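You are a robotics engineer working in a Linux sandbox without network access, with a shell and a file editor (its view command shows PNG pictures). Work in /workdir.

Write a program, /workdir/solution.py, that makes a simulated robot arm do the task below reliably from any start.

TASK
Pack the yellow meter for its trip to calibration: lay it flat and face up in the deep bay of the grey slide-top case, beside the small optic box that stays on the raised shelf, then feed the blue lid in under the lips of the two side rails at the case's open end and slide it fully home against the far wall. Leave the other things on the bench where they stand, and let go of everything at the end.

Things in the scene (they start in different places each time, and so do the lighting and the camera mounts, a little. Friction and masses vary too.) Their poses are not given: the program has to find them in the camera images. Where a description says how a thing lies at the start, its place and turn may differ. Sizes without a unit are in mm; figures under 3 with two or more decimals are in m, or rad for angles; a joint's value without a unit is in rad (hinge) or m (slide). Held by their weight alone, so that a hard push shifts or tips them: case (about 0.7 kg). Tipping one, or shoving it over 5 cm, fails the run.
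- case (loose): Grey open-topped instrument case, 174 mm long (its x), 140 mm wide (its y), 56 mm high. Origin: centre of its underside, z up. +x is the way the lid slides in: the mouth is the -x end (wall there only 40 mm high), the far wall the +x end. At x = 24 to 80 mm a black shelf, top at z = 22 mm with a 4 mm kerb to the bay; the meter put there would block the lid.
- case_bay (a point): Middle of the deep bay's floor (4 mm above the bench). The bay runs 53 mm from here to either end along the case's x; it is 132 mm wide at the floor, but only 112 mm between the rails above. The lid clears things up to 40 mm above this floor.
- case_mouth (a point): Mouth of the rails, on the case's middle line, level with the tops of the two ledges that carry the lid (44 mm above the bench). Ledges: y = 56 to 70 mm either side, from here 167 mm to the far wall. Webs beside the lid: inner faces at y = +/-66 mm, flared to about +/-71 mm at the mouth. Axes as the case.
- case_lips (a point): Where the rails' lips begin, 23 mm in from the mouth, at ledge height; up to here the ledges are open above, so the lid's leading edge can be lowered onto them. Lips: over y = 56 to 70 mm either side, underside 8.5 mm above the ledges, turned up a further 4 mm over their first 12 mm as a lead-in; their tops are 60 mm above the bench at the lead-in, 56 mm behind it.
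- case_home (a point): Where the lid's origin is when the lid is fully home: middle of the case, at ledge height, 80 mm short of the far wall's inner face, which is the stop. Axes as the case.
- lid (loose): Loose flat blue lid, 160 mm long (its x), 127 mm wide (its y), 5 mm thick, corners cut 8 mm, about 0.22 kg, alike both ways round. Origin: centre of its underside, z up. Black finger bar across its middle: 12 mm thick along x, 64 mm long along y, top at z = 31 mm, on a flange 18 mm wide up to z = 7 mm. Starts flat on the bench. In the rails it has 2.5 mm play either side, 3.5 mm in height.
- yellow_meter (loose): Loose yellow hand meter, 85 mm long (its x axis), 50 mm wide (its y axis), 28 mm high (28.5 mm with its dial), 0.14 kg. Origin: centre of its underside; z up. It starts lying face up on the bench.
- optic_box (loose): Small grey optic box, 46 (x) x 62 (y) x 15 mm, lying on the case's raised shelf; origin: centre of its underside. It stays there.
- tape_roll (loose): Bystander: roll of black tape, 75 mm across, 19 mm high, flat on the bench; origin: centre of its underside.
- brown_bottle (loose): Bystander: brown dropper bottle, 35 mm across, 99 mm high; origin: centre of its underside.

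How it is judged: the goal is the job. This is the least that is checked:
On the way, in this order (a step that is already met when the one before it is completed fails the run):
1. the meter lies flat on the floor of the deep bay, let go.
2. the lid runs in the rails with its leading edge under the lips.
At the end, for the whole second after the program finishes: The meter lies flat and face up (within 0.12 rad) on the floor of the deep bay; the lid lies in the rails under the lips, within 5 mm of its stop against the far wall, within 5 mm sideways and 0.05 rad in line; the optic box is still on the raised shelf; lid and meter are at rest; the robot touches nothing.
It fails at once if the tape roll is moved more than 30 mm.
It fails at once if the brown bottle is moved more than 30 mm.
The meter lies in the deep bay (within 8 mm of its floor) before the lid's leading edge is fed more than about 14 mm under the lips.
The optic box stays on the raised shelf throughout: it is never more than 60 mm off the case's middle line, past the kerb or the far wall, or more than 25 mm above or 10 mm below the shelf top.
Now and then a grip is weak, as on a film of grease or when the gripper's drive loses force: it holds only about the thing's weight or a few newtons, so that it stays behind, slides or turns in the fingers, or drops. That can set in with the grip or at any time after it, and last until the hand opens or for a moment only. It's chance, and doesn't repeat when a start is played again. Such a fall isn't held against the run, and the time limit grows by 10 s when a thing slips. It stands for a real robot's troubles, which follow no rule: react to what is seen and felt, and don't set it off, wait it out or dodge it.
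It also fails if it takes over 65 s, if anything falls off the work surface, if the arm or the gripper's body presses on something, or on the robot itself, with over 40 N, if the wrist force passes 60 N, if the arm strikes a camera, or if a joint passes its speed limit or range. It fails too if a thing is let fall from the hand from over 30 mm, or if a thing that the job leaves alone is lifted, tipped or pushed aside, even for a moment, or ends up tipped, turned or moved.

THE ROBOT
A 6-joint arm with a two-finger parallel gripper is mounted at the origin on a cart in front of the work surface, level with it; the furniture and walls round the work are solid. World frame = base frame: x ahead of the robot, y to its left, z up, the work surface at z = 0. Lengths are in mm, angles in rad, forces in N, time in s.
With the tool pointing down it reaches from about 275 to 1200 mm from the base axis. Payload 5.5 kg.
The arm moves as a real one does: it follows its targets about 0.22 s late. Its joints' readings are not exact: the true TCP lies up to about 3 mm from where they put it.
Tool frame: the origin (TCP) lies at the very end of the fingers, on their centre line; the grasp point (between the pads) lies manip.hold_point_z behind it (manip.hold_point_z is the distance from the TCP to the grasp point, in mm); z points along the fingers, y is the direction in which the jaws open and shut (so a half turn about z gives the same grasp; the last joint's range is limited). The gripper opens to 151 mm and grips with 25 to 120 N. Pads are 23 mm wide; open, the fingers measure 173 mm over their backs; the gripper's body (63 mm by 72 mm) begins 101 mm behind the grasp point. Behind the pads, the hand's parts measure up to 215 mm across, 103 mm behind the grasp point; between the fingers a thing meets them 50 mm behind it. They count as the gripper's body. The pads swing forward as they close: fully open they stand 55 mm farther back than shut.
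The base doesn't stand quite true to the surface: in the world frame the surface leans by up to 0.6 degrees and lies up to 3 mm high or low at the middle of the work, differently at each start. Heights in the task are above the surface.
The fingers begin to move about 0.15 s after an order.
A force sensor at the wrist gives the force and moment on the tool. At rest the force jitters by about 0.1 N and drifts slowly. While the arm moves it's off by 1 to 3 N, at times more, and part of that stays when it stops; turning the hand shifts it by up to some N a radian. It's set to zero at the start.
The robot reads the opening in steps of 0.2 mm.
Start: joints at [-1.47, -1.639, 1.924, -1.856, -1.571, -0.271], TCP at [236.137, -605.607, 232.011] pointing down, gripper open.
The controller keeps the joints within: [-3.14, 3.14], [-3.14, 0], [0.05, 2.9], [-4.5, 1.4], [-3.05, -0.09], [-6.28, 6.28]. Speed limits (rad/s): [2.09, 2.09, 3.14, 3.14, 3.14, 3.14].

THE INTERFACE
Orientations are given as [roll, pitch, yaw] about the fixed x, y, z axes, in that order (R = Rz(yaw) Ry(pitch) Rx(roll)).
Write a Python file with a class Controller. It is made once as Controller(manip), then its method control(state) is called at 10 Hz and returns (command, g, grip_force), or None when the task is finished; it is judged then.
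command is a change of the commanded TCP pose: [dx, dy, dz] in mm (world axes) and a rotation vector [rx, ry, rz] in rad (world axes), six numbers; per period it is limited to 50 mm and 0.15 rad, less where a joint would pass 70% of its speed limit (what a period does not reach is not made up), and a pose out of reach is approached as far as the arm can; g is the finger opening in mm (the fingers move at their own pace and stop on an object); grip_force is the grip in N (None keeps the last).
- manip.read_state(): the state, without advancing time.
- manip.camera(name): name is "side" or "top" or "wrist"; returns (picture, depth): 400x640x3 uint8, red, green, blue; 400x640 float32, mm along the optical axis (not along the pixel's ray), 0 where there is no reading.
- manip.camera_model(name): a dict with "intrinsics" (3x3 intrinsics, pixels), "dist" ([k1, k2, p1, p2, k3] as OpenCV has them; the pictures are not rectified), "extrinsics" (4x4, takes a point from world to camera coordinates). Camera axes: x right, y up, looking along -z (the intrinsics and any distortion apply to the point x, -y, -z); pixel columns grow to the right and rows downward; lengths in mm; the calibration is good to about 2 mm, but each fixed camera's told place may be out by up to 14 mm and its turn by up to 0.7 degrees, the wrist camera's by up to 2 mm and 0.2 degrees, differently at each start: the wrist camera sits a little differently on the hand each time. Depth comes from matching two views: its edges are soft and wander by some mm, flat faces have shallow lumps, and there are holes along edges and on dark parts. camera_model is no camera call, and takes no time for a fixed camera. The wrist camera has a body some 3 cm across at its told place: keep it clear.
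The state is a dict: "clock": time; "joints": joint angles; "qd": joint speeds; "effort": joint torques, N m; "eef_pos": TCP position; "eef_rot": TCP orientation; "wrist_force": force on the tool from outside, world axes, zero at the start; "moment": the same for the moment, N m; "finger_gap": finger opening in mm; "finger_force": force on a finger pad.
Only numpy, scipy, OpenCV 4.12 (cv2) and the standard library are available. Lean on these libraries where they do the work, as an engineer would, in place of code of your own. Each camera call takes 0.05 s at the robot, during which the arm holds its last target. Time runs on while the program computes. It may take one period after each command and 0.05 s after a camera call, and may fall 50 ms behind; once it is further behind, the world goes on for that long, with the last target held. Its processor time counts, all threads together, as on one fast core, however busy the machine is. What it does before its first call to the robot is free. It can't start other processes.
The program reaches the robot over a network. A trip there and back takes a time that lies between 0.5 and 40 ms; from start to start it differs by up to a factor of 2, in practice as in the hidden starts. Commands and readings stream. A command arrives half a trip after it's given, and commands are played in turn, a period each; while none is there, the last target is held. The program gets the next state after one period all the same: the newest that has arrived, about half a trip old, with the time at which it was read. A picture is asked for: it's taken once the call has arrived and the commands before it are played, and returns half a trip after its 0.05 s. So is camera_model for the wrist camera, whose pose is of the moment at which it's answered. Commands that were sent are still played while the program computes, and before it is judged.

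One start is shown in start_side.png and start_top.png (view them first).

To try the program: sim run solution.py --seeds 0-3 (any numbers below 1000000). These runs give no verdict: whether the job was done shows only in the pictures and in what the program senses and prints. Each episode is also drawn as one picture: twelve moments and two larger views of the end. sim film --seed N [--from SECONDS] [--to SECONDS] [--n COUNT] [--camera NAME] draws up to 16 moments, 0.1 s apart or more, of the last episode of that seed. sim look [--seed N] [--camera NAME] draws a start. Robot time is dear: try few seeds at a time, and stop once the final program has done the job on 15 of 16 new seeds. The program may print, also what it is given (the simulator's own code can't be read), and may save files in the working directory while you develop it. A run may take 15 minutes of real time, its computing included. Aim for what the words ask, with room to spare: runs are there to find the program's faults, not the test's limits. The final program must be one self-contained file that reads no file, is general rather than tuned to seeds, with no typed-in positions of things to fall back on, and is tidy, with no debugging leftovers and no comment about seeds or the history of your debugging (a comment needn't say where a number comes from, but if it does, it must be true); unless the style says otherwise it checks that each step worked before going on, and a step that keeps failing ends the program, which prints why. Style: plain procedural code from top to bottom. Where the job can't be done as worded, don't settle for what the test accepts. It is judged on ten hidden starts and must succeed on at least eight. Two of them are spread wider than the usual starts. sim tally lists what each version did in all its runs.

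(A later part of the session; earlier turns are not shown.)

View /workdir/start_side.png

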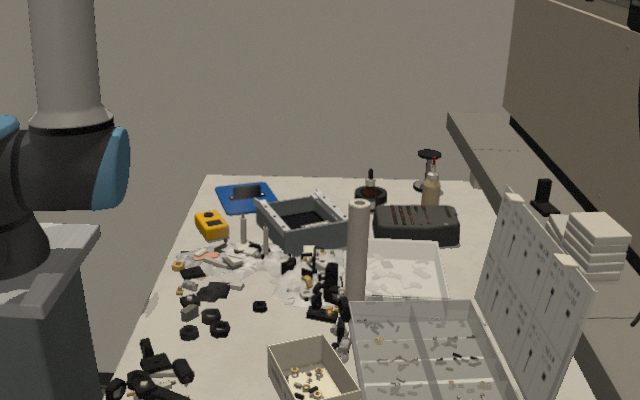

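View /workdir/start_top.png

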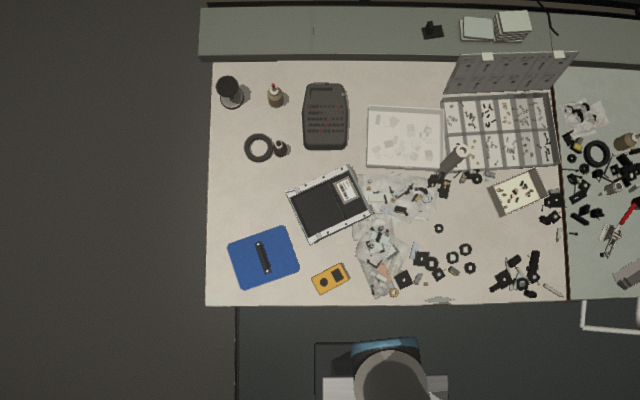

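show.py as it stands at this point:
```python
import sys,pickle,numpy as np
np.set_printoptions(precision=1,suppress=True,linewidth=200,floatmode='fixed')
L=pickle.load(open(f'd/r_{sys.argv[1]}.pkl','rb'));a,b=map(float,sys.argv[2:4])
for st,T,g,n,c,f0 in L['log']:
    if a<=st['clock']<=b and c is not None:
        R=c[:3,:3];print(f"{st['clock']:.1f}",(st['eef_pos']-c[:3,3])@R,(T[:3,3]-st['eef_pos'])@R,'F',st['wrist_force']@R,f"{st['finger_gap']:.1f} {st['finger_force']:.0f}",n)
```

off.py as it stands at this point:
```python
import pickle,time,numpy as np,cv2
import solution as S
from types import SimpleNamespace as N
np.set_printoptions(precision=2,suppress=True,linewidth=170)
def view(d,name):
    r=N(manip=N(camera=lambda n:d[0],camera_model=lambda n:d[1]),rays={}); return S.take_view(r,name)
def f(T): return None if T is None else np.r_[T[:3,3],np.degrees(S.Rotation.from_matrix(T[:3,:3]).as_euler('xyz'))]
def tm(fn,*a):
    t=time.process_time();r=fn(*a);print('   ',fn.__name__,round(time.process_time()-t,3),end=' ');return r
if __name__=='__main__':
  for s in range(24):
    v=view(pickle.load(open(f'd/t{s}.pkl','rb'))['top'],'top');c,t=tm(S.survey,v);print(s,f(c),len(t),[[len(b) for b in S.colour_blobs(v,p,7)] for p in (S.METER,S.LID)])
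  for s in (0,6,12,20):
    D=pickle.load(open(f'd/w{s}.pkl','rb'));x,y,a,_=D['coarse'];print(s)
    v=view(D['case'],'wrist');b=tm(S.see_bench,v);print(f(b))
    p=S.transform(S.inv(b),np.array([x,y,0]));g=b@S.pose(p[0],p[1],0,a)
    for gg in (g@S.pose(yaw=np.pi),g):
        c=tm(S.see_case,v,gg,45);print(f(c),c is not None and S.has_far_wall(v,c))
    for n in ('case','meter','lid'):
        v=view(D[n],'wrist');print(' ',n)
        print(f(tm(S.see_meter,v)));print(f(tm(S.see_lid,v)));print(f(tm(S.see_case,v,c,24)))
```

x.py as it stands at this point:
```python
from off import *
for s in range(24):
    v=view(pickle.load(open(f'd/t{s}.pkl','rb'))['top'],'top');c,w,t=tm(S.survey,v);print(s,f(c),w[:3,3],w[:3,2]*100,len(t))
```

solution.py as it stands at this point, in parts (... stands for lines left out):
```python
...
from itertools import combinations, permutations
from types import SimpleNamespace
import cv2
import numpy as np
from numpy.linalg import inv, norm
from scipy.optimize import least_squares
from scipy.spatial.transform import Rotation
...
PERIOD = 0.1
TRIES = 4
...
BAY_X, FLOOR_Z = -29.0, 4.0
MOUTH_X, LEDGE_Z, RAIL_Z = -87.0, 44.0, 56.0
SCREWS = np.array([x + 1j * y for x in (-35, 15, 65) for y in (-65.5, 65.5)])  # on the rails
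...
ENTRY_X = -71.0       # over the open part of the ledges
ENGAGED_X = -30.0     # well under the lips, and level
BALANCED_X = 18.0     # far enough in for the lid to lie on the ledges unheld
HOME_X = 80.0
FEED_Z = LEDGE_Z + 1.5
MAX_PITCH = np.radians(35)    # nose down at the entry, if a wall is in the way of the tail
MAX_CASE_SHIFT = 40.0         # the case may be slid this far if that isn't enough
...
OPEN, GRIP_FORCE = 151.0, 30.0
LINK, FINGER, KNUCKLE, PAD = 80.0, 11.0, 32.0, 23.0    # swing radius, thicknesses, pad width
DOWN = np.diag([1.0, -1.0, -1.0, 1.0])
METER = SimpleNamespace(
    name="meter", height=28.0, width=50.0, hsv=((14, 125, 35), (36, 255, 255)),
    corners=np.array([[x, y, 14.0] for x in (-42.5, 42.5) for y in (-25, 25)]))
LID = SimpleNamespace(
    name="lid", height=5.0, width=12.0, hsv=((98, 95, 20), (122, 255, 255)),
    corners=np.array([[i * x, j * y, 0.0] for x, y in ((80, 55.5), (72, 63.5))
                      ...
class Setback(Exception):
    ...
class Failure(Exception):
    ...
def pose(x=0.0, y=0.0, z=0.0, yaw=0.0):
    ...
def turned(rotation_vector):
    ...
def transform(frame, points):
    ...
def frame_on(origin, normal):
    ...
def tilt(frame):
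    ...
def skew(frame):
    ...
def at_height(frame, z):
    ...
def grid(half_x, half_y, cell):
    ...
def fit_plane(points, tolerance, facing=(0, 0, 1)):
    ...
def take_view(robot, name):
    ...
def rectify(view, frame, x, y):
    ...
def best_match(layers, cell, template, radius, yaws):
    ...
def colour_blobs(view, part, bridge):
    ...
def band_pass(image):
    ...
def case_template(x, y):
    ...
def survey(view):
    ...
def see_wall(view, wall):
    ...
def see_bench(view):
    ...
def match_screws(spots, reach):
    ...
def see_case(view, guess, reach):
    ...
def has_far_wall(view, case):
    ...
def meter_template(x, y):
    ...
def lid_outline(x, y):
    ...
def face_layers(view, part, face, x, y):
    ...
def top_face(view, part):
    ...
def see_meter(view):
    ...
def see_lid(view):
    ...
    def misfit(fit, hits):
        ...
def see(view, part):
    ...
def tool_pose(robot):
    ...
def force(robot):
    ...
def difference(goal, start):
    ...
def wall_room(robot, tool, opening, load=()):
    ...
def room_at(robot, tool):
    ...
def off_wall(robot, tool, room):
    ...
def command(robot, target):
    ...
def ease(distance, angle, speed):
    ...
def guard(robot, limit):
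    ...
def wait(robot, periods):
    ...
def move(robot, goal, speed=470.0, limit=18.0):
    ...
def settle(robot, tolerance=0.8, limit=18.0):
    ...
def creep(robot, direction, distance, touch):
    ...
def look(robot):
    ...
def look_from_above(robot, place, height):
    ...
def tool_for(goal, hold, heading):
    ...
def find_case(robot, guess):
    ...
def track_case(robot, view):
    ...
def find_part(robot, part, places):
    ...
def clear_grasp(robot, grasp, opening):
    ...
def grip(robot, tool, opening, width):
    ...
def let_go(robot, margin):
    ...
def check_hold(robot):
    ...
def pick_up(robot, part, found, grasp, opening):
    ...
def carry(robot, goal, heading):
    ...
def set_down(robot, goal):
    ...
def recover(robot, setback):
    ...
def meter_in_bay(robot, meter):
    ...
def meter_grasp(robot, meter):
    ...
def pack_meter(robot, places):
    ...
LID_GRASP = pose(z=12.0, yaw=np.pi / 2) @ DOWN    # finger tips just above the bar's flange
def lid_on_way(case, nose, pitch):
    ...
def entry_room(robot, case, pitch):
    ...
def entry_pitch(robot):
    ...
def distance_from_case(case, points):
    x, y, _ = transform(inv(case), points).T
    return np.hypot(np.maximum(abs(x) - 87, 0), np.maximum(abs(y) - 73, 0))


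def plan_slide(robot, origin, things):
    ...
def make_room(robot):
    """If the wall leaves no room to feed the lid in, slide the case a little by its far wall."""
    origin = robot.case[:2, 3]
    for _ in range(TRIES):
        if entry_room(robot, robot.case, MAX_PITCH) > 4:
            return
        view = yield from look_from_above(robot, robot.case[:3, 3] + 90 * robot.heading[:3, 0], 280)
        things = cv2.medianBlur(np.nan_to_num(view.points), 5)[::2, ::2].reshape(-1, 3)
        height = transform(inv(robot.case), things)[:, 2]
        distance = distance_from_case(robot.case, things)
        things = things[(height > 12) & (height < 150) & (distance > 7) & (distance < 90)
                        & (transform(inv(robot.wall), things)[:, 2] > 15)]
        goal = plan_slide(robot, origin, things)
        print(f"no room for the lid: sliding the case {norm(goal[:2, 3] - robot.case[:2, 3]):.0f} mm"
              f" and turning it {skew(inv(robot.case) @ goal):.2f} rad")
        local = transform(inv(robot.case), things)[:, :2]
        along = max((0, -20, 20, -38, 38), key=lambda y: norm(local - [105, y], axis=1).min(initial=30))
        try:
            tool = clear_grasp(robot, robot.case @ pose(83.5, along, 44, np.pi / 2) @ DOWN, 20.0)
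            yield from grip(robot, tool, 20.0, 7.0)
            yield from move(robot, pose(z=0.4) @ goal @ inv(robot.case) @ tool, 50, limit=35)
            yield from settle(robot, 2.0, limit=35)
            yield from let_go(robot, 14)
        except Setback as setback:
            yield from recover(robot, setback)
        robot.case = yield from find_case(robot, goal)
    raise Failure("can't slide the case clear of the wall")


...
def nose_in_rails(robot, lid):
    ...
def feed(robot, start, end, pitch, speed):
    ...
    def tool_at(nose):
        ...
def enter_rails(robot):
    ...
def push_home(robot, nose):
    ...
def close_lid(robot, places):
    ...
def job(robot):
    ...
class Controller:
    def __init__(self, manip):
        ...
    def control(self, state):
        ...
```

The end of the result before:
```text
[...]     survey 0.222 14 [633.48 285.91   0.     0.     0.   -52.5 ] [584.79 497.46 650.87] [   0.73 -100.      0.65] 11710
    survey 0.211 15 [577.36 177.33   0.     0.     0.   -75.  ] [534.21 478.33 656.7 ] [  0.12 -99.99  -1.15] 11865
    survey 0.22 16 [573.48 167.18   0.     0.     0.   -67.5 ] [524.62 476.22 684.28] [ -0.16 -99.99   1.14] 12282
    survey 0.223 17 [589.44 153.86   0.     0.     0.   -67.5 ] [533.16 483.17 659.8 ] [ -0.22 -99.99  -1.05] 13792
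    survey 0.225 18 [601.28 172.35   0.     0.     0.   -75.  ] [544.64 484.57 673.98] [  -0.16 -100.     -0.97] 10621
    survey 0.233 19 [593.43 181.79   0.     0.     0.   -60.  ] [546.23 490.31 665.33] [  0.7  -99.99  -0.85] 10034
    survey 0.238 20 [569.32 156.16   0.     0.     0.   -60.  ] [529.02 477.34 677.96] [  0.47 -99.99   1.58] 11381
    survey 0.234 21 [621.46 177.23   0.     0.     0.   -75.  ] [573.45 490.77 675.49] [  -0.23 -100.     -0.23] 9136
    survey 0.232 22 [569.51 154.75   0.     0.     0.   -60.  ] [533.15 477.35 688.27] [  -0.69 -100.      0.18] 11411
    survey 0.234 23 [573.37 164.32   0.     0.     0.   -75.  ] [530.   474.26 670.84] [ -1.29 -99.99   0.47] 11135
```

```bash
cd /workdir; cat solution.py tail.py > dev.py; for s in 14 47 130 16; do sim run dev.py --seeds $s > o$s.txt & done; wait; cat o14.txt o47.txt o130.txt o16.txt
```

```text
seed 14: ran (33.22 s, 0.88 s of it while the program computed)
  peaks (forces smoothed over 0.04 s; joint_speed as a share of its limit): {'wrist_N': 11.13, 'joint_speed': 0.51}
  printed:
      5.5 see ('meter', array([  26.4, -188.3,    0.4,   -0.5,    0.1,  -14.3]), None)
      5.5 track_case 0.0
      9.6 see ('meter', array([  26.2, -186.2,   13.7,   -0.1,   -0.2,  -14.3]), array([   0.6,    2. ,    3.4,    0.4,    0.4, -180. ]))
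      9.6 track_case 0.0
      12.0 see ('meter', array([-29.7,   0.1,  75.8,   0.1,   0. , -92.3]), array([   0.9,    1.4,    3.5,    0.6,    0.3, -177.7]))
      12.0 track_case 0.42
      15.9 see ('meter', array([-29.5,  -0.1,   3.9,   0. ,  -0.4, -89.2]), None)
      15.9 track_case 0.08
      17.4 see ('lid', array([-153.8, -162.2,   -0.6,    0.2,    0. ,  151.2]), None)
      17.4 track_case 0.0
      20.7 see ('lid', array([-152.6, -163.8,   12.5,    0.2,    0. ,  151.1]), array([ -0.6,   1.7,  12.5,  -0.1,   0. , -89.9]))
      20.7 track_case 0.0
      20.7 entry_pitch (30, np.float64(-8.5), np.float64(9.2))
      22.6 see ('lid', array([-140.2,   -0.2,  115.7,   -0.1,  -29.9, -179.9]), array([ -0.5,   1.8,  12.5,  -0.1,  -0. , -90.1]))
      22.6 track_case 0.0
      26.0 see ('lid', array([-110.3,   -0.3,   45.2,    0. ,   -0.1,  179.9]), array([ -0.6,   1.7,  12.5,  -0.2,   0. , -90. ]))
      26.0 track_case 0.66
      31.8 see ('lid', array([  0.8,   0.1,  44.6,   0.1,  -0. , 179.9]), None)
      31.8 track_case 1.03
    done: the meter is in the bay and the lid is home
    log 60acaf
seed 14 drawn, picture: /workdir/pics/film_34_14.png
1 run
seed 47: ran (19.77 s, 0.65 s of it while the program computed)
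  peaks (forces smoothed over 0.04 s; joint_speed as a share of its limit): {'wrist_N': 11.56, 'joint_speed': 0.47}
  printed:
      5.8 see ('meter', array([ 149.1, -231.6,    0. ,   -0.5,    0. ,   24.6]), None)
      5.8 track_case 0.0
      9.8 see ('meter', array([ 148.8, -232.2,   12.9,    0.1,    0.3,   24.6]), array([-0.4,  0.3,  3.8,  0.6, -0.3, -0. ]))
      9.8 track_case 0.0
      12.7 see ('meter', array([-28.2,  -1.2, 115.1,  -0.2,   0. ,  92.1]), array([-0.7,  1. ,  3.8,  0.3, -0.3, -2.1]))
      12.7 track_case 0.0
      17.0 see ('meter', array([-29.2,   0.3,   3.9,  -0.3,   0.5,  92.1]), None)
      17.0 track_case 0.43
    giving up: the case stands too near the wall for the lid to go in, and can't be slid clear
    log e79e88
seed 47 drawn, picture: /workdir/pics/film_33_47.png
1 run
seed 130: ran (32.11 s, 0.93 s of it while the program computed)
  peaks (forces smoothed over 0.04 s; joint_speed as a share of its limit): {'wrist_N': 15.32, 'joint_speed': 0.47}
  printed:
      5.4 see ('meter', array([ 120.2, -159.1,    0.7,   -0.3,   -0.1,   55.5]), None)
      5.4 track_case 0.0
      8.8 see ('meter', array([ 121. , -161.6,   14. ,    0.2,    0.2,   56.5]), array([-1.5,  2.2,  3.4,  0.5, -0.3, -1. ]))
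      8.8 track_case 0.0
      11.4 see ('meter', array([-29.7,  -0.1, 114.8,  -0.2,  -0. ,  88.5]), array([-1.5,  2.4,  3.5,  0.3, -0.2,  0.5]))
      11.4 track_case 0.0
      15.7 see ('meter', array([-28.6,   0.2,   3.8,   0.1,   0.2,  88.5]), None)
      15.7 track_case 0.38
      17.2 see ('lid', array([-205.7,  -55.6,   -1. ,    0.1,    0. ,  173.6]), None)
      17.2 track_case 0.0
      20.6 see ('lid', array([-202.8,  -56.2,   12. ,    0.3,    0.1,  173.8]), array([ -0.1,   3.1,  12.6,   0.1,  -0. , -90.2]))
      20.6 track_case 0.0
      20.6 entry_pitch (0, np.float64(57.4), np.float64(57.4))
      22.1 see ('lid', array([-151.3,   -0.3,   75.2,   -0. ,   -0. , -180. ]), array([ -0.2,   3.1,  12.6,   0. ,   0. , -90.3]))
      22.1 track_case 0.51
      25.0 see ('lid', array([-110.2,   -0.2,   45.3,    0.1,    0.1,  180. ]), array([ -0.2,   3.1,  12.6,   0.1,  -0.1, -90.3]))
      25.0 track_case 0.89
      30.7 see ('lid', array([   0.1,    0. ,   44.4,    0.1,   -0. , -180. ]), None)
      30.7 track_case 0.79
    done: the meter is in the bay and the lid is home
    log da065d
seed 130 drawn, picture: /workdir/pics/film_31_130.png
1 run
seed 16: ran (35.57 s, 0.92 s of it while the program computed)
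  peaks (forces smoothed over 0.04 s; joint_speed as a share of its limit): {'wrist_N': 14.07, 'joint_speed': 0.46}
  printed:
      5.1 see ('meter', array([  87.3, -145.5,    0.2,    1. ,    0.5, -168.1]), None)
      5.1 track_case 0.0
      9.2 see ('meter', array([  84.9, -146.2,   13.2,   -0.4,   -0.3, -169.6]), array([  -2.4,    0. ,    3.7,   -1.4,    0.9, -178.5]))
      9.2 track_case 0.0
      12.1 see ('meter', array([-28.4,  -0.9, 115.1,   0.3,  -0. , -89.6]), array([  -2.4,    0.7,    3.8,   -1.1,    0.9, -179. ]))
      12.1 track_case 0.0
      16.4 see ('meter', array([-29.7,   0.2,   3.6,  -0.2,  -0.5, -89.6]), None)
      16.4 track_case 0.57
      17.7 see ('lid', array([-227.4,  -10.4,   -1.1,   -0.1,    0.1,   69.1]), None)
      17.7 track_case 0.0
      22.5 see ('lid', array([-229.4,  -11. ,   12. ,    0.2,    0.1,   69. ]), array([ -1.8,   1. ,  12.6,   0.3,   0. , -89.9]))
      22.5 track_case 0.0
      22.5 entry_pitch (0, np.float64(70.2), np.float64(70.2))
      25.6 see ('lid', array([-151. ,   -0.8,   76.2,    0. ,    0. , -180. ]), array([ -2.2,   1.1,  12.6,   0.3,   0. , -90. ]))
      25.6 track_case 1.07
      28.4 see ('lid', array([-110.2,   -0.2,   45.3,    0. ,   -0. , -180. ]), array([ -2.2,   1.1,  12.6,   0.3,   0.1, -90. ]))
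      28.4 track_case 0.69
      34.2 see ('lid', array([   0.1,    0.5,   44.5,    0.2,   -0. , -179.7]), None)
      34.2 track_case 1.11
    done: the meter is in the bay and the lid is home
    log b4d156
seed 16 drawn, picture: /workdir/pics/film_32_16.png
1 run
```

```bash
cd /workdir; python3 show.py 60acaf 22.5 26.2 | cut -c1-110; cat > x.py <<'E'
from off import *
import sys
L=pickle.load(open(f'd/r_{sys.argv[1]}.pkl','rb'))
c,w,t=S.survey(view(L['views'][0],'top'))
for d in L['views'][1:]:
    v=view(d,'wrist');w=S.see_wall(v,w)
    if d[2]['eef_pos'][2]>270: break
case=d[3]
r=N(wall=w,case=case,lens=np.array([99.6,-14.5,-223.7]),heading=S.pose(yaw=S.skew(case)+np.pi/2)@S.DOWN)
print(f(case),w[:3,3])
for y in range(-24,25,6): print(y,S.entry_room(r,case@S.pose(yaw=np.radians(y)),S.MAX_PITCH),S.entry_room(r,case@S.pose(yaw=np.radians(y)),0))
th=cv2.medianBlur(np.nan_to_num(v.points),5);h=S.transform(S.inv(case),th)[...,2];di=S.distance_from_case(case,th.reshape(-1,3)).reshape(h.shape)
m=(h>12)&(h<150)&(di>7)&(di<90)&(S.transform(S.inv(w),th)[...,2]>15)
im=d[0][0][...,::-1].copy();im2=im.copy();im2[m]=(0,0,255);cv2.imwrite('m.png',cv2.resize(np.hstack([im,im2]),None,fx=1.5,fy=1.5))
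P=S.transform(S.inv(case),th[m]);print(P[np.argsort(di[m])[:400:20]])
E
python3 x.py e79e88
```

View /workdir/m.png

```text
22.6 [-135.6    0.2  127.4] [ -0.0   0.4 -10.1] F [ 0.0  0.2 -2.6] 10.0 31 enter_rails/move
22.8 [-135.6    0.4  127.3] [ -0.1   0.1 -11.2] F [ 0.1  0.2 -1.8] 10.0 31 enter_rails/move
22.9 [-135.5    0.6  124.5] [ -0.1  -0.0 -11.2] F [-0.2  0.3 -2.4] 10.0 31 enter_rails/move
23.0 [-135.6    0.4  120.3] [  0.0   0.1 -11.0] F [-0.2  0.4 -2.6] 10.0 31 enter_rails/move
23.1 [-135.7    0.4  117.1] [  0.0   0.1 -12.0] F [-0.4  0.4 -2.3] 10.0 31 enter_rails/move
23.2 [-135.7    0.4  113.8] [  0.0   0.1 -12.6] F [-0.4  0.0 -2.5] 10.0 31 enter_rails/move
23.3 [-135.7    0.4  110.1] [  0.0   0.1 -11.7] F [-0.1 -0.1 -2.4] 10.0 31 enter_rails/move
23.4 [-135.7    0.4  106.2] [ 0.0  0.1 -9.0] F [ 0.3 -0.2 -2.3] 10.0 31 enter_rails/move
23.5 [-135.7    0.4  102.6] [ 0.0  0.2 -5.4] F [-0.2 -0.1 -2.5] 10.0 31 enter_rails/settle/wait
23.6 [-135.7    0.4   99.9] [ 0.1  0.2 -2.6] F [ 0.4  0.4 -3.0] 10.0 31 enter_rails/settle/wait
23.7 [-135.7    0.4   98.3] [ 0.1  0.2 -1.1] F [ 0.1  0.3 -2.7] 10.0 31 enter_rails/settle/wait
23.8 [-135.7    0.4   97.6] [ 0.1  0.2 -0.4] F [-0.1 -0.1 -2.5] 10.0 31 enter_rails/feed/move
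23.9 [-135.7    0.4   97.3] [ 0.2  0.2 -0.4] F [ 0.0  0.1 -2.3] 10.0 31 enter_rails/feed
24.0 [-135.7    0.4   97.1] [ 0.5  0.2 -1.3] F [ 0.1 -0.1 -2.5] 10.0 31 enter_rails/feed
24.1 [-135.6    0.4   96.9] [ 1.0  0.2 -2.8] F [ 0.2  0.2 -2.6] 10.0 31 enter_rails/feed
24.2 [-135.4    0.4   96.4] [ 1.6  0.2 -4.5] F [-0.0  0.3 -2.7] 10.0 31 enter_rails/feed
24.3 [-135.1    0.4   95.4] [ 2.4  0.2 -6.1] F [ 0.4 -0.2 -2.4] 10.0 31 enter_rails/feed
24.4 [-134.6    0.3   93.9] [ 3.2  0.3 -7.7] F [ 0.1  0.1 -2.1] 10.0 31 enter_rails/feed
24.5 [-133.9    0.2   91.8] [ 4.1  0.3 -9.0] F [-0.2  0.3 -2.4] 10.0 31 enter_rails/feed
24.6 [-133.0    0.1   89.2] [  5.0   0.4 -10.1] F [ 0.0  0.1 -2.2] 10.0 31 enter_rails/feed
24.7 [-131.8    0.1   86.1] [  5.8   0.5 -10.9] F [ 0.4 -0.4 -2.6] 10.0 31 enter_rails/feed
24.8 [-130.3   -0.0   82.7] [  6.6   0.6 -11.3] F [-0.3  0.3 -2.1] 10.0 31 enter_rails/feed
24.9 [-128.6   -0.1   79.1] [  7.1   0.6 -11.4] F [-0.0  0.0 -2.0] 10.0 31 enter_rails/feed
25.0 [-126.7   -0.1   75.4] [  7.5   0.7 -11.2] F [-0.1  1.0 -1.5] 10.0 31 enter_rails/feed
25.1 [-124.6   -0.1   71.6] [  7.5   0.7 -10.6] F [-0.1  0.6 -2.7] 10.0 31 enter_rails/feed
25.2 [-122.4   -0.1   68.0] [ 7.2  0.6 -9.6] F [-0.2 -0.2 -2.8] 10.0 31 enter_rails/feed
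25.3 [-120.1   -0.0   64.6] [ 6.7  0.6 -6.6] F [-0.3  0.4 -2.5] 10.0 31 enter_rails/feed
25.4 [-118.1    0.0   61.6] [ 5.8  0.5 -3.6] F [-0.2 -0.0 -3.4] 10.0 31 enter_rails/feed
25.5 [-116.2    0.0   59.5] [ 4.4  0.5 -1.5] F [-0.4 -0.2 -3.2] 10.0 31 enter_rails/feed
25.6 [-114.5    0.2   58.5] [ 2.7  0.4 -0.5] F [-0.3  0.0 -2.8] 10.0 31 enter_rails/check_hold/look/settle/wai
25.7 [-113.3    0.3   58.1] [ 1.4  0.3 -0.1] F [-0.2  0.1 -2.6] 10.0 31 enter_rails/check_hold/look/settle/wai
25.8 [-112.6    0.3   57.9] [0.7 0.3 0.1] F [-0.3 -0.0 -2.5] 10.0 31 enter_rails/check_hold/look/settle/wait
25.9 [-112.1    1.0   58.5] [ 0.4 -0.4 -0.4] F [-0.2  0.0 -2.5] 10.0 31 feed/move
26.1 [-111.9    1.0   58.4] [ 1.3 -0.4 -0.4] F [-0.1  0.1 -2.5] 10.0 31 feed
[645.44 302.85  -4.09  -0.39  -0.02 -62.05] [611.54 481.27 650.8 ]
-24 -29.023320868742374 -54.59282709707925
-18 -32.19666138073761 -57.43799070627172
-12 -33.05221931916806 -57.68534247887003
-6 -31.580621012223062 -55.332172377091865
0 -27.797989598905616 -50.4042622250048
6 -21.74576838054618 -42.9556032374668
12 -13.490266759322068 -33.06780448107712
18 -3.842936722133004 -28.365607290470237
24 3.1240410821914253 -22.151541442475875
[[-45.65 -80.04  37.78]
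 [-90.61 -79.91 146.4 ]
 [ 95.36  39.    16.83]
 [ 96.7    5.29  12.87]
 [ 80.94 -83.52  30.38]
 [ 24.44 -84.41  29.55]
 [ 30.23 -86.38  27.29]
 [ 94.37 -89.22  19.66]
 [-25.59 -93.46  14.99]
 [  0.68 -94.92  12.57]
 [-58.03 -96.39  14.35]
 [ 91.79  98.59  35.07]
 [ 88.25 101.02  41.3 ]
 [ 84.79 103.02  32.68]
 [ 90.92 104.22  53.91]
 [ 98.77 103.59  59.59]
 [ 82.05 107.21  34.11]
 [ 81.15 108.16  23.6 ]
 [ 85.73 108.61  52.56]
 [ 84.38 109.33  50.62]]
```

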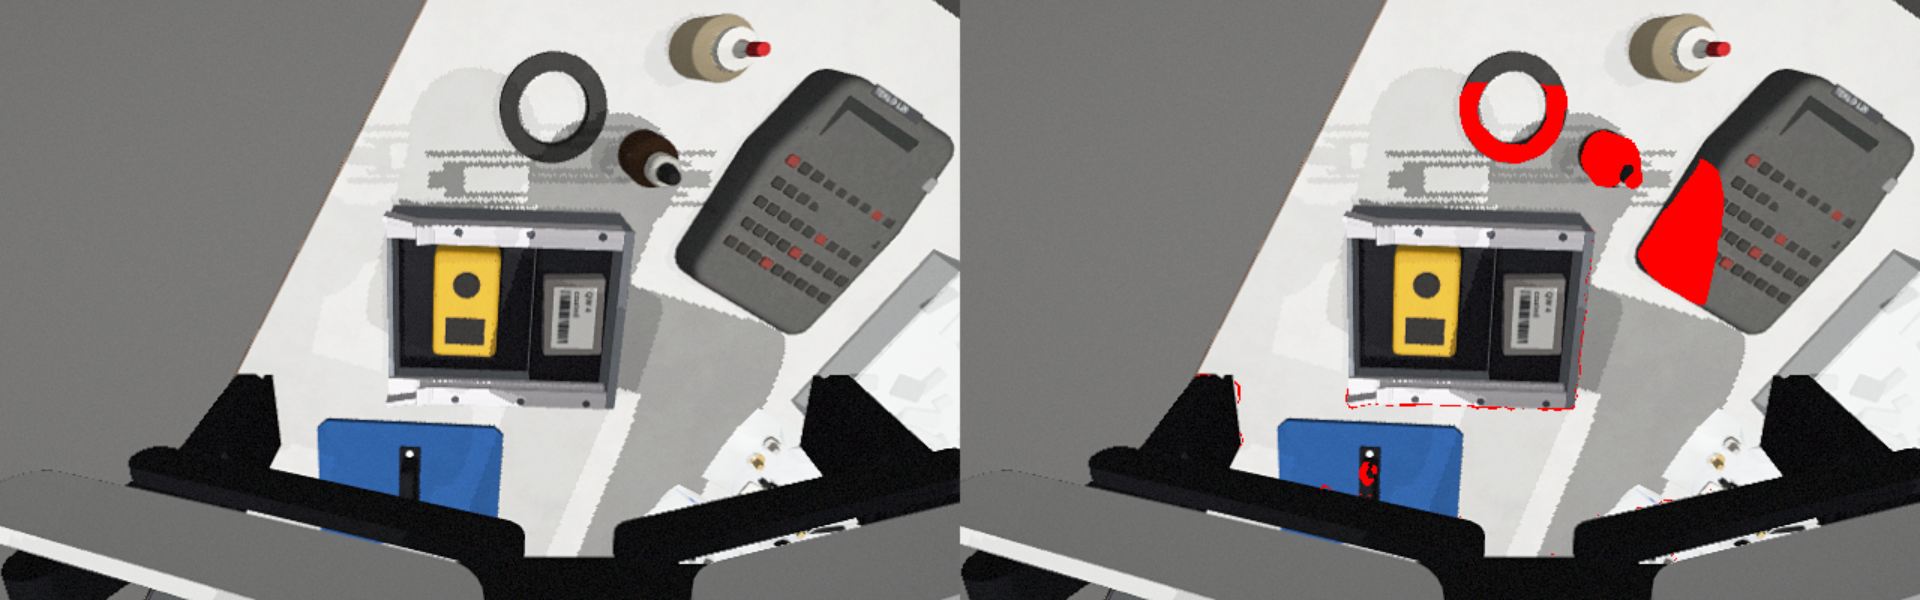

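```bash
cd /workdir; cat > ed.py <<'E'
s=open('solution.py').read()
def rep(a,b):
    global s
    assert s.count(a)==1,(s.count(a),a); s=s.replace(a,b)
rep(s[s.index("        things = cv2.medianBlur"):s.index("        goal = plan_slide")],"        things = things_round_case(robot, view)\n")
rep('''    x, y, _ = transform(inv(case), points).T
    return np.hypot(np.maximum(abs(x) - 87, 0), np.maximum(abs(y) - 73, 0))
''','''    local = transform(inv(case), points)
    return norm(np.maximum(abs(local[..., :2]) - [87, 73], 0), axis=-1)


def things_round_case(robot, view):
    """Points of what stands near the case, without the stray points along depth edges."""
    points = cv2.medianBlur(np.nan_to_num(view.points), 3)
    height = transform(inv(robot.case), points)[..., 2]
    distance = distance_from_case(robot.case, points)
    mask = (height > 12) & (height < 150) & (distance > 4) & (distance < 90)
    mask &= transform(inv(robot.wall), points)[..., 2] > 15
    return points[cv2.morphologyEx(np.uint8(mask), cv2.MORPH_OPEN, np.ones((6, 6))) > 0][::3]
''')
open('solution.py','w').write(s)
E
python3 ed.py; cat > r.sh <<'E'
cat solution.py tail.py > dev.py
printf '%s\n' "$@" | xargs -P 4 -I{} sh -c 'sim run dev.py --seeds {} > o{}.txt'
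for s in "$@"; do cat o$s.txt | grep -v -e "track_case 0.0$" -e "^1 run" | sed 's/array//g;s/np.float64//g'; done
E
sh r.sh 47 55 155 12
```

```text
seed 47: ran (41.54 s, 0.97 s of it while the program computed)
  peaks (forces smoothed over 0.04 s; joint_speed as a share of its limit): {'wrist_N': 11.78, 'joint_speed': 0.47}
  printed:
      5.9 see ('meter', ([ 148.5, -231.9,   -0. ,   -0.5,    0. ,   24.6]), None)
      9.8 see ('meter', ([ 148.9, -232.4,   12.8,    0.1,    0.3,   24.6]), ([ 0.2,  0.4,  3.8,  0.6, -0.3, -0. ]))
      12.7 see ('meter', ([-28.4,  -0.7, 115.1,  -0.2,   0. ,  92.1]), ([ 0.5,  1. ,  3.9,  0.4, -0.3, -2.1]))
      17.0 see ('meter', ([-29.2,  -0.4,   3.9,  -0.1,   0.5,  92.1]), None)
      17.0 track_case 0.44
    no room for the lid: sliding the case 35 mm and turning it 0.00 rad
      25.4 see ('lid', ([-104.4, -168.2,   -0.2,    0.2,    0. ,  179.3]), None)
      28.8 see ('lid', ([-103.1, -168.5,   12.6,    0.2,    0. ,  179.4]), ([  0. ,   1.3,  12.7,   0. ,   0. , -90.1]))
      28.8 entry_pitch (35, (-16.9), (5.8))
      30.8 see ('lid', ([-136.3,   -0.5,  121.9,   -0.1,  -34.9, -179.9]), ([  0. ,   1.5,  12.8,  -0. ,  -0.1, -90.1]))
      34.3 see ('lid', ([-110.3,   -0.2,   45.3,    0. ,   -0.1,  180. ]), ([ -0. ,   1.3,  12.8,  -0. ,  -0. , -90.1]))
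      34.3 track_case 0.89
      40.2 see ('lid', ([   0.8,    0.3,   44.2,    0.2,   -0. , -179.8]), None)
      40.2 track_case 1.21
    done: the meter is in the bay and the lid is home
    log e79e88
seed 47 drawn, picture: /workdir/pics/film_38_47.png
seed 55: ran (41.64 s, 1.02 s of it while the program computed)
  peaks (forces smoothed over 0.04 s; joint_speed as a share of its limit): {'wrist_N': 10.89, 'joint_speed': 0.54}
  printed:
      5.7 see ('meter', ([ 168.7, -163.4,    0.2,   -0.2,   -0.1,  168.8]), None)
      9.7 see ('meter', ([ 166.4, -162.1,   13.4,   -0.2,    0.3,  168.8]), ([ 2.4,  1. ,  3.5, -0. , -0.3,  0. ]))
      12.3 see ('meter', ([-29.4,  -1. ,  76.2,  -0.1,  -0. ,  90.8]), ([ 2.3,  0.7,  3.6, -0.1, -0.3, -0.7]))
      12.3 track_case 0.04
      16.1 see ('meter', ([-29.3,  -0.3,   4.1,  -0.2,   0.2,  89.3]), None)
      16.1 track_case 0.35
    no room for the lid: sliding the case 33 mm and turning it 0.42 rad
      25.0 see ('lid', ([-153.4, -144.9,   -0.6,    0. ,    0.1,  133.1]), None)
      28.7 see ('lid', ([-152.7, -145.5,   12.3,    0.2,   -0. ,  133.1]), ([  0.4,   0.8,  12.7,   0.1,   0.1, -90.1]))
      28.7 entry_pitch (35, (-19.6), (1.5))
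      30.9 see ('lid', ([-136.6,   -0.5,  121.7,    0.1,  -34.9,  180. ]), ([  0.4,   1. ,  12.7,   0.2,   0.1, -90.1]))
      34.4 see ('lid', ([-110.3,   -0.2,   45.3,   -0. ,   -0. , -180. ]), ([  0.4,   0.8,  12.8,   0.1,   0.1, -90.1]))
      34.4 track_case 0.79
      40.2 see ('lid', ([   0.8,    0.3,   44.5,    0.2,    0. , -179.6]), None)
      40.2 track_case 1.01
    done: the meter is in the bay and the lid is home
    log 272147
seed 55 drawn, picture: /workdir/pics/film_35_55.png
seed 155: ran (40.98 s, 0.91 s of it while the program computed)
  peaks (forces smoothed over 0.04 s; joint_speed as a share of its limit): {'wrist_N': 11.29, 'joint_speed': 0.49}
  printed:
      5.7 see ('meter', ([ 119.2, -178.2,   -0. ,    0.3,    0.2,  126.9]), None)
      9.1 see ('meter', ([ 118.9, -176.6,   12.8,    0.1,    0.2,  126.9]), ([ 1.5,  1. ,  3.9, -0.3, -0. ,  0. ]))
      11.4 see ('meter', ([-30. ,  -1.3,  76.1,  -0. ,   0. ,  89.4]), ([ 1. ,  0.8,  3.9, -0.3, -0. ,  0.6]))
      11.4 track_case 0.22
      15.2 see ('meter', ([-29.2,  -0.1,   4.1,   0.3,   0.1,  89.5]), None)
      15.2 track_case 0.52
    no room for the lid: sliding the case 40 mm and turning it 0.21 rad
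      23.6 see ('lid', ([ -81.8, -161.3,   -0.5,    0. ,    0.1,  103.8]), None)
      27.6 see ('lid', ([ -83. , -162.8,   12.1,    0.3,   -0.1,  103.8]), ([ -1.2,   1. ,  13. ,   0.3,   0.3, -90. ]))
      27.6 entry_pitch (35, (-13.2), (6.3))
      30.1 see ('lid', ([-136.7,   -0.4,  121. ,    0.1,  -34.9,  180. ]), ([ -1.2,   1.2,  12.9,   0.3,   0.2, -90. ]))
      33.7 see ('lid', ([-110.3,   -0.2,   45.2,   -0.1,   -0. , -180. ]), ([ -1.1,   1.1,  13. ,   0.2,   0.2, -90.1]))
      33.7 track_case 0.71
      39.6 see ('lid', ([   1.5,    0.2,   44.6,    0.1,   -0. , -179.8]), None)
      39.6 track_case 1.51
    done: the meter is in the bay and the lid is home
    log 4e6c91
seed 155 drawn, picture: /workdir/pics/film_37_155.png
seed 12: ran (36.52 s, 0.96 s of it while the program computed)
  peaks (forces smoothed over 0.04 s; joint_speed as a share of its limit): {'wrist_N': 18.83, 'joint_speed': 0.49}
  printed:
      4.8 see ('meter', ([-172.6,   50.6,   -1.4,    0.6,    0.2,  167.7]), None)
      8.8 see ('meter', ([-174.1,   51.5,   11.6,    0.4,    0.4,  167.7]), ([ 1.6,  0.6,  3.7, -0.3, -0.2,  0. ]))
      11.7 see ('meter', ([-28.4,   0. , 115.1,   0. ,  -0.1,  89.7]), ([ 1.5,  1.2,  3.6, -0.2, -0.2,  0.4]))
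      16.0 see ('meter', ([-29.9,   0.7,   3.9,   0.1,   0.3,  92.7]), None)
      16.0 track_case 0.51
      17.7 see ('lid', ([-204.7,  211.7,   -2.2,    0.1,   -0.1, -141.7]), None)
      22.9 see ('lid', ([-204.2,  209.5,   10.8,   -0. ,    0.2, -141.7]), ([ 1.9,  0.9, 12.7, -0.2, -0.2, 90. ]))
      22.9 entry_pitch (0, (192.0), (192.0))
      26.5 see ('lid', ([-151.1,   -0. ,   76.3,   -0. ,   -0. ,  180. ]), ([  1.9,   0.8,  12.6,   0.1,   0.3, -90. ]))
      26.5 track_case 1.06
      29.3 see ('lid', ([-110.2,   -0.1,   45.3,    0.1,    0. ,  179.9]), ([  1.9,   0.9,  12.6,   0.2,   0.2, -90. ]))
      29.3 track_case 1.02
      35.1 see ('lid', ([   0.8,    0.3,   44.5,    0.1,   -0. , -179.9]), None)
      35.1 track_case 1.46
    done: the meter is in the bay and the lid is home
    log 6b0f42
seed 12 drawn, picture: /workdir/pics/film_36_12.png
```

View /workdir/pics/film_35_55.png

```bash
cd /workdir; python3 show.py 272147 19.5 23 | cut -c1-120; cat > z.py <<'E'
from off import *
import sys
for h in sys.argv[1:]:
    L=pickle.load(open(f'd/r_{h}.pkl','rb'));C=[l[4] for l in L['log'] if l[4] is not None]
    print(h,'case moved',np.linalg.norm(C[-1][:2,3]-C[0][:2,3]).round(1),np.degrees(S.skew(S.inv(C[0])@C[-1])).round(1))
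E
python3 z.py 272147 4e6c91 e79e88 6b0f42 60acaf;  python3 x.py 272147
```

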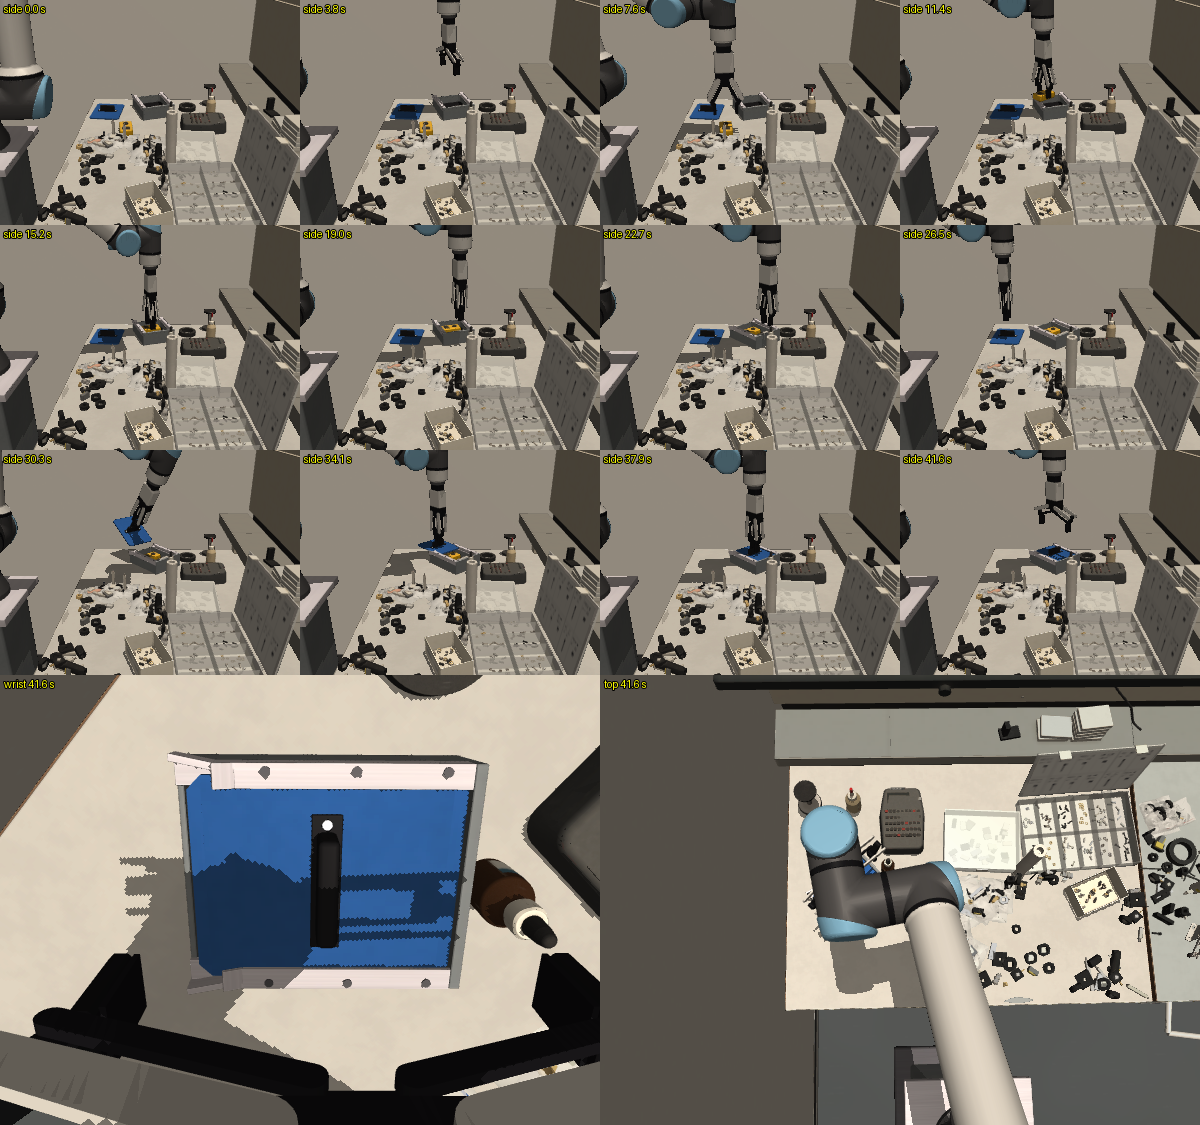

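```text
19.6 [83.5 -0.1 48.3] [ 0.0  0.1 -4.3] F [-0.4  0.3 -0.4] 20.0 0 grip/settle/wait
19.7 [83.5 -0.1 45.8] [ 0.0  0.1 -1.8] F [-0.6  0.1 -0.1] 20.0 0 grip/settle/wait
19.8 [83.5 -0.1 44.8] [ 0.0  0.1 -0.8] F [-0.5 -0.1  0.1] 20.0 0 grip/wait
19.9 [83.5 -0.0 44.3] [ 0.0  0.0 -0.3] F [-0.3 -0.0  0.1] 20.0 0 grip/wait
20.0 [83.5 -0.0 44.1] [-0.0  0.0 -0.1] F [-0.4 -0.1  0.1] 16.1 0 grip/wait
20.1 [83.5  0.4 44.5] [ 0.0 -0.4 -0.5] F [-1.3  0.2  6.2] 4.0 32 grip/wait
20.2 [83.5  0.4 44.4] [ 0.5  0.2 -0.4] F [-1.7 -1.4  6.2] 4.0 32 move
20.3 [83.5  0.4 44.4] [ 1.7  1.6 -0.4] F [-1.8 -1.8  6.6] 4.0 32 move
20.4 [83.6  0.5 44.4] [ 3.4  3.8 -0.4] F [-3.0 -3.1  7.9] 4.0 32 move
20.5 [84.0  1.1 44.5] [ 5.3  6.0 -0.4] F [-3.3 -2.1  6.8] 4.0 32 move
20.6 [85.1  2.5 44.4] [ 6.9  7.9 -0.3] F [-2.6 -1.5  5.8] 4.0 32 move
20.7 [86.7  4.4 44.5] [ 8.2  9.5 -0.3] F [-2.8 -1.6  5.6] 4.0 32 move
20.8 [88.8  7.0 44.5] [ 9.1 10.6 -0.3] F [-3.1 -0.7  5.2] 4.0 32 move
20.9 [91.3 10.0 44.5] [ 9.5 11.1 -0.2] F [-2.4 -0.6  4.5] 4.0 32 move
21.0 [94.0 13.3 44.5] [ 9.5 11.1 -0.2] F [-2.2 -0.8  4.8] 4.0 32 move
21.1 [96.8 16.7 44.5] [ 9.0 10.5 -0.2] F [-3.0 -0.9  4.5] 4.0 32 move
21.2 [99.6 20.1 44.5] [ 8.0  9.3 -0.2] F [-2.6 -0.4  3.9] 4.0 32 move
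21.3 [102.3  23.4  44.6] [ 6.6  7.6 -0.2] F [-2.3 -0.2  3.0] 4.0 31 move
21.4 [104.6  26.2  44.6] [ 4.6  5.3 -0.2] F [-2.7 -0.7  3.6] 4.0 31 move
21.5 [106.5  28.5  44.6] [ 2.8  3.0 -0.2] F [-1.8 -0.5  3.3] 4.0 31 settle/wait
21.6 [107.8  30.1  44.6] [ 1.5  1.4 -0.2] F [-2.4 -0.4  3.1] 4.0 31 settle/wait
21.7 [108.5  30.9  44.6] [ 0.7  0.5 -0.2] F [-2.5 -0.5  3.2] 4.0 31 settle/wait
21.8 [108.9  31.4  44.6] [ 0.4  0.1 -0.2] F [-2.6 -0.4  3.2] 4.0 31 let_go/wait
21.9 [109.0  31.5  44.6] [ 0.2 -0.1 -0.2] F [-2.5 -0.4  3.2] 4.0 31 let_go/wait
22.0 [109.1  31.4  44.4] [ 0.2  0.0 -0.0] F [-0.1 -0.6 -1.2] 7.7 0 let_go/wait
22.1 [109.2  31.4  44.4] [0.0 0.0 0.0] F [-0.4  0.1  0.2] 18.0 0 let_go/wait
22.2 [109.3  31.5  44.4] [-0.0 -0.1 11.7] F [-0.5 -0.1  0.1] 18.0 0 find_case/look_from_above/move
22.3 [109.2  31.4  44.5] [-0.1 -0.3 33.3] F [-0.5 -0.1 -0.3] 18.0 0 find_case/look_from_above/move
22.4 [109.2  31.1  47.9] [-0.1 -0.1 41.6] F [-0.1 -0.1 -1.5] 18.0 0 find_case/look_from_above/move
22.5 [109.2  31.1  58.2] [-12.0  -5.5  38.3] F [-0.3  0.3 -1.0] 18.0 0 find_case/look_from_above/move
22.6 [109.0  31.3  71.7] [-38.1 -17.7  40.0] F [ 0.5  1.0 -0.4] 18.0 0 find_case/look_from_above/move
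22.7 [105.3  29.7  83.5] [-60.8 -28.1  43.5] F [ 1.4  1.0 -0.5] 21.9 0 find_case/look_from_above/move
22.8 [93.2 24.2 95.1] [-60.6 -28.1  38.9] F [0.9 0.2 0.4] 37.6 0 find_case/look_from_above/move
22.9 [ 73.9  15.7 108.4] [-41.3 -19.6  25.6] F [-0.5 -1.2  0.3] 53.8 0 find_case/look_from_above/look/settle/wait
23.0 [ 55.0   7.3 120.4] [-22.4 -11.2  13.5] F [-1.4 -0.6  1.2] 69.7 0 find_case/look_from_above/look/settle/wait
272147 case moved 33.5 23.8
4e6c91 case moved 40.2 11.5
e79e88 case moved 35.9 -0.2
6b0f42 case moved 1.3 0.1
60acaf case moved 1.0 -0.0
[618.89 320.38   1.09  -0.57   0.16 -71.21] [568.56 483.93 667.64]
-24 -46.47338741603231 -72.35730817364833
-18 -43.884690984792655 -69.84727403237581
-12 -48.052951063906235 -73.80997266646723
-6 -49.91535072152713 -75.18483931828546
0 -49.451485117274274 -73.95681066108358
6 -46.666436459778154 -70.13934123381148
12 -41.590718324939076 -63.77425603037112
18 -34.27994134280456 -54.93129225623116
24 -24.94529093337593 -46.247141355785715
[[ 55.3  -80.1   37.86]
 [ 95.05  -3.08  23.34]
 [ 24.92 -81.8   33.55]
 [ 96.53 -39.55  16.61]
 [ 97.31  29.28  17.94]
 [-27.46 -84.82  29.28]
 [-28.67 -87.39  24.87]
 [ 15.18 -89.17  24.13]
 [-21.28 -91.2   19.74]
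 [-57.07 -92.88  18.09]
 [-40.21 -95.69  12.66]
 [ 54.18 -97.6   14.1 ]
 [126.27  35.08  29.61]
 [126.64  33.47  17.95]
 [126.99  29.33  30.81]
 [127.31  29.54  35.2 ]
 [127.72  38.26  42.4 ]
 [128.28  38.24  17.12]
 [128.87  27.58  43.54]
 [129.29  40.03  43.82]]
```

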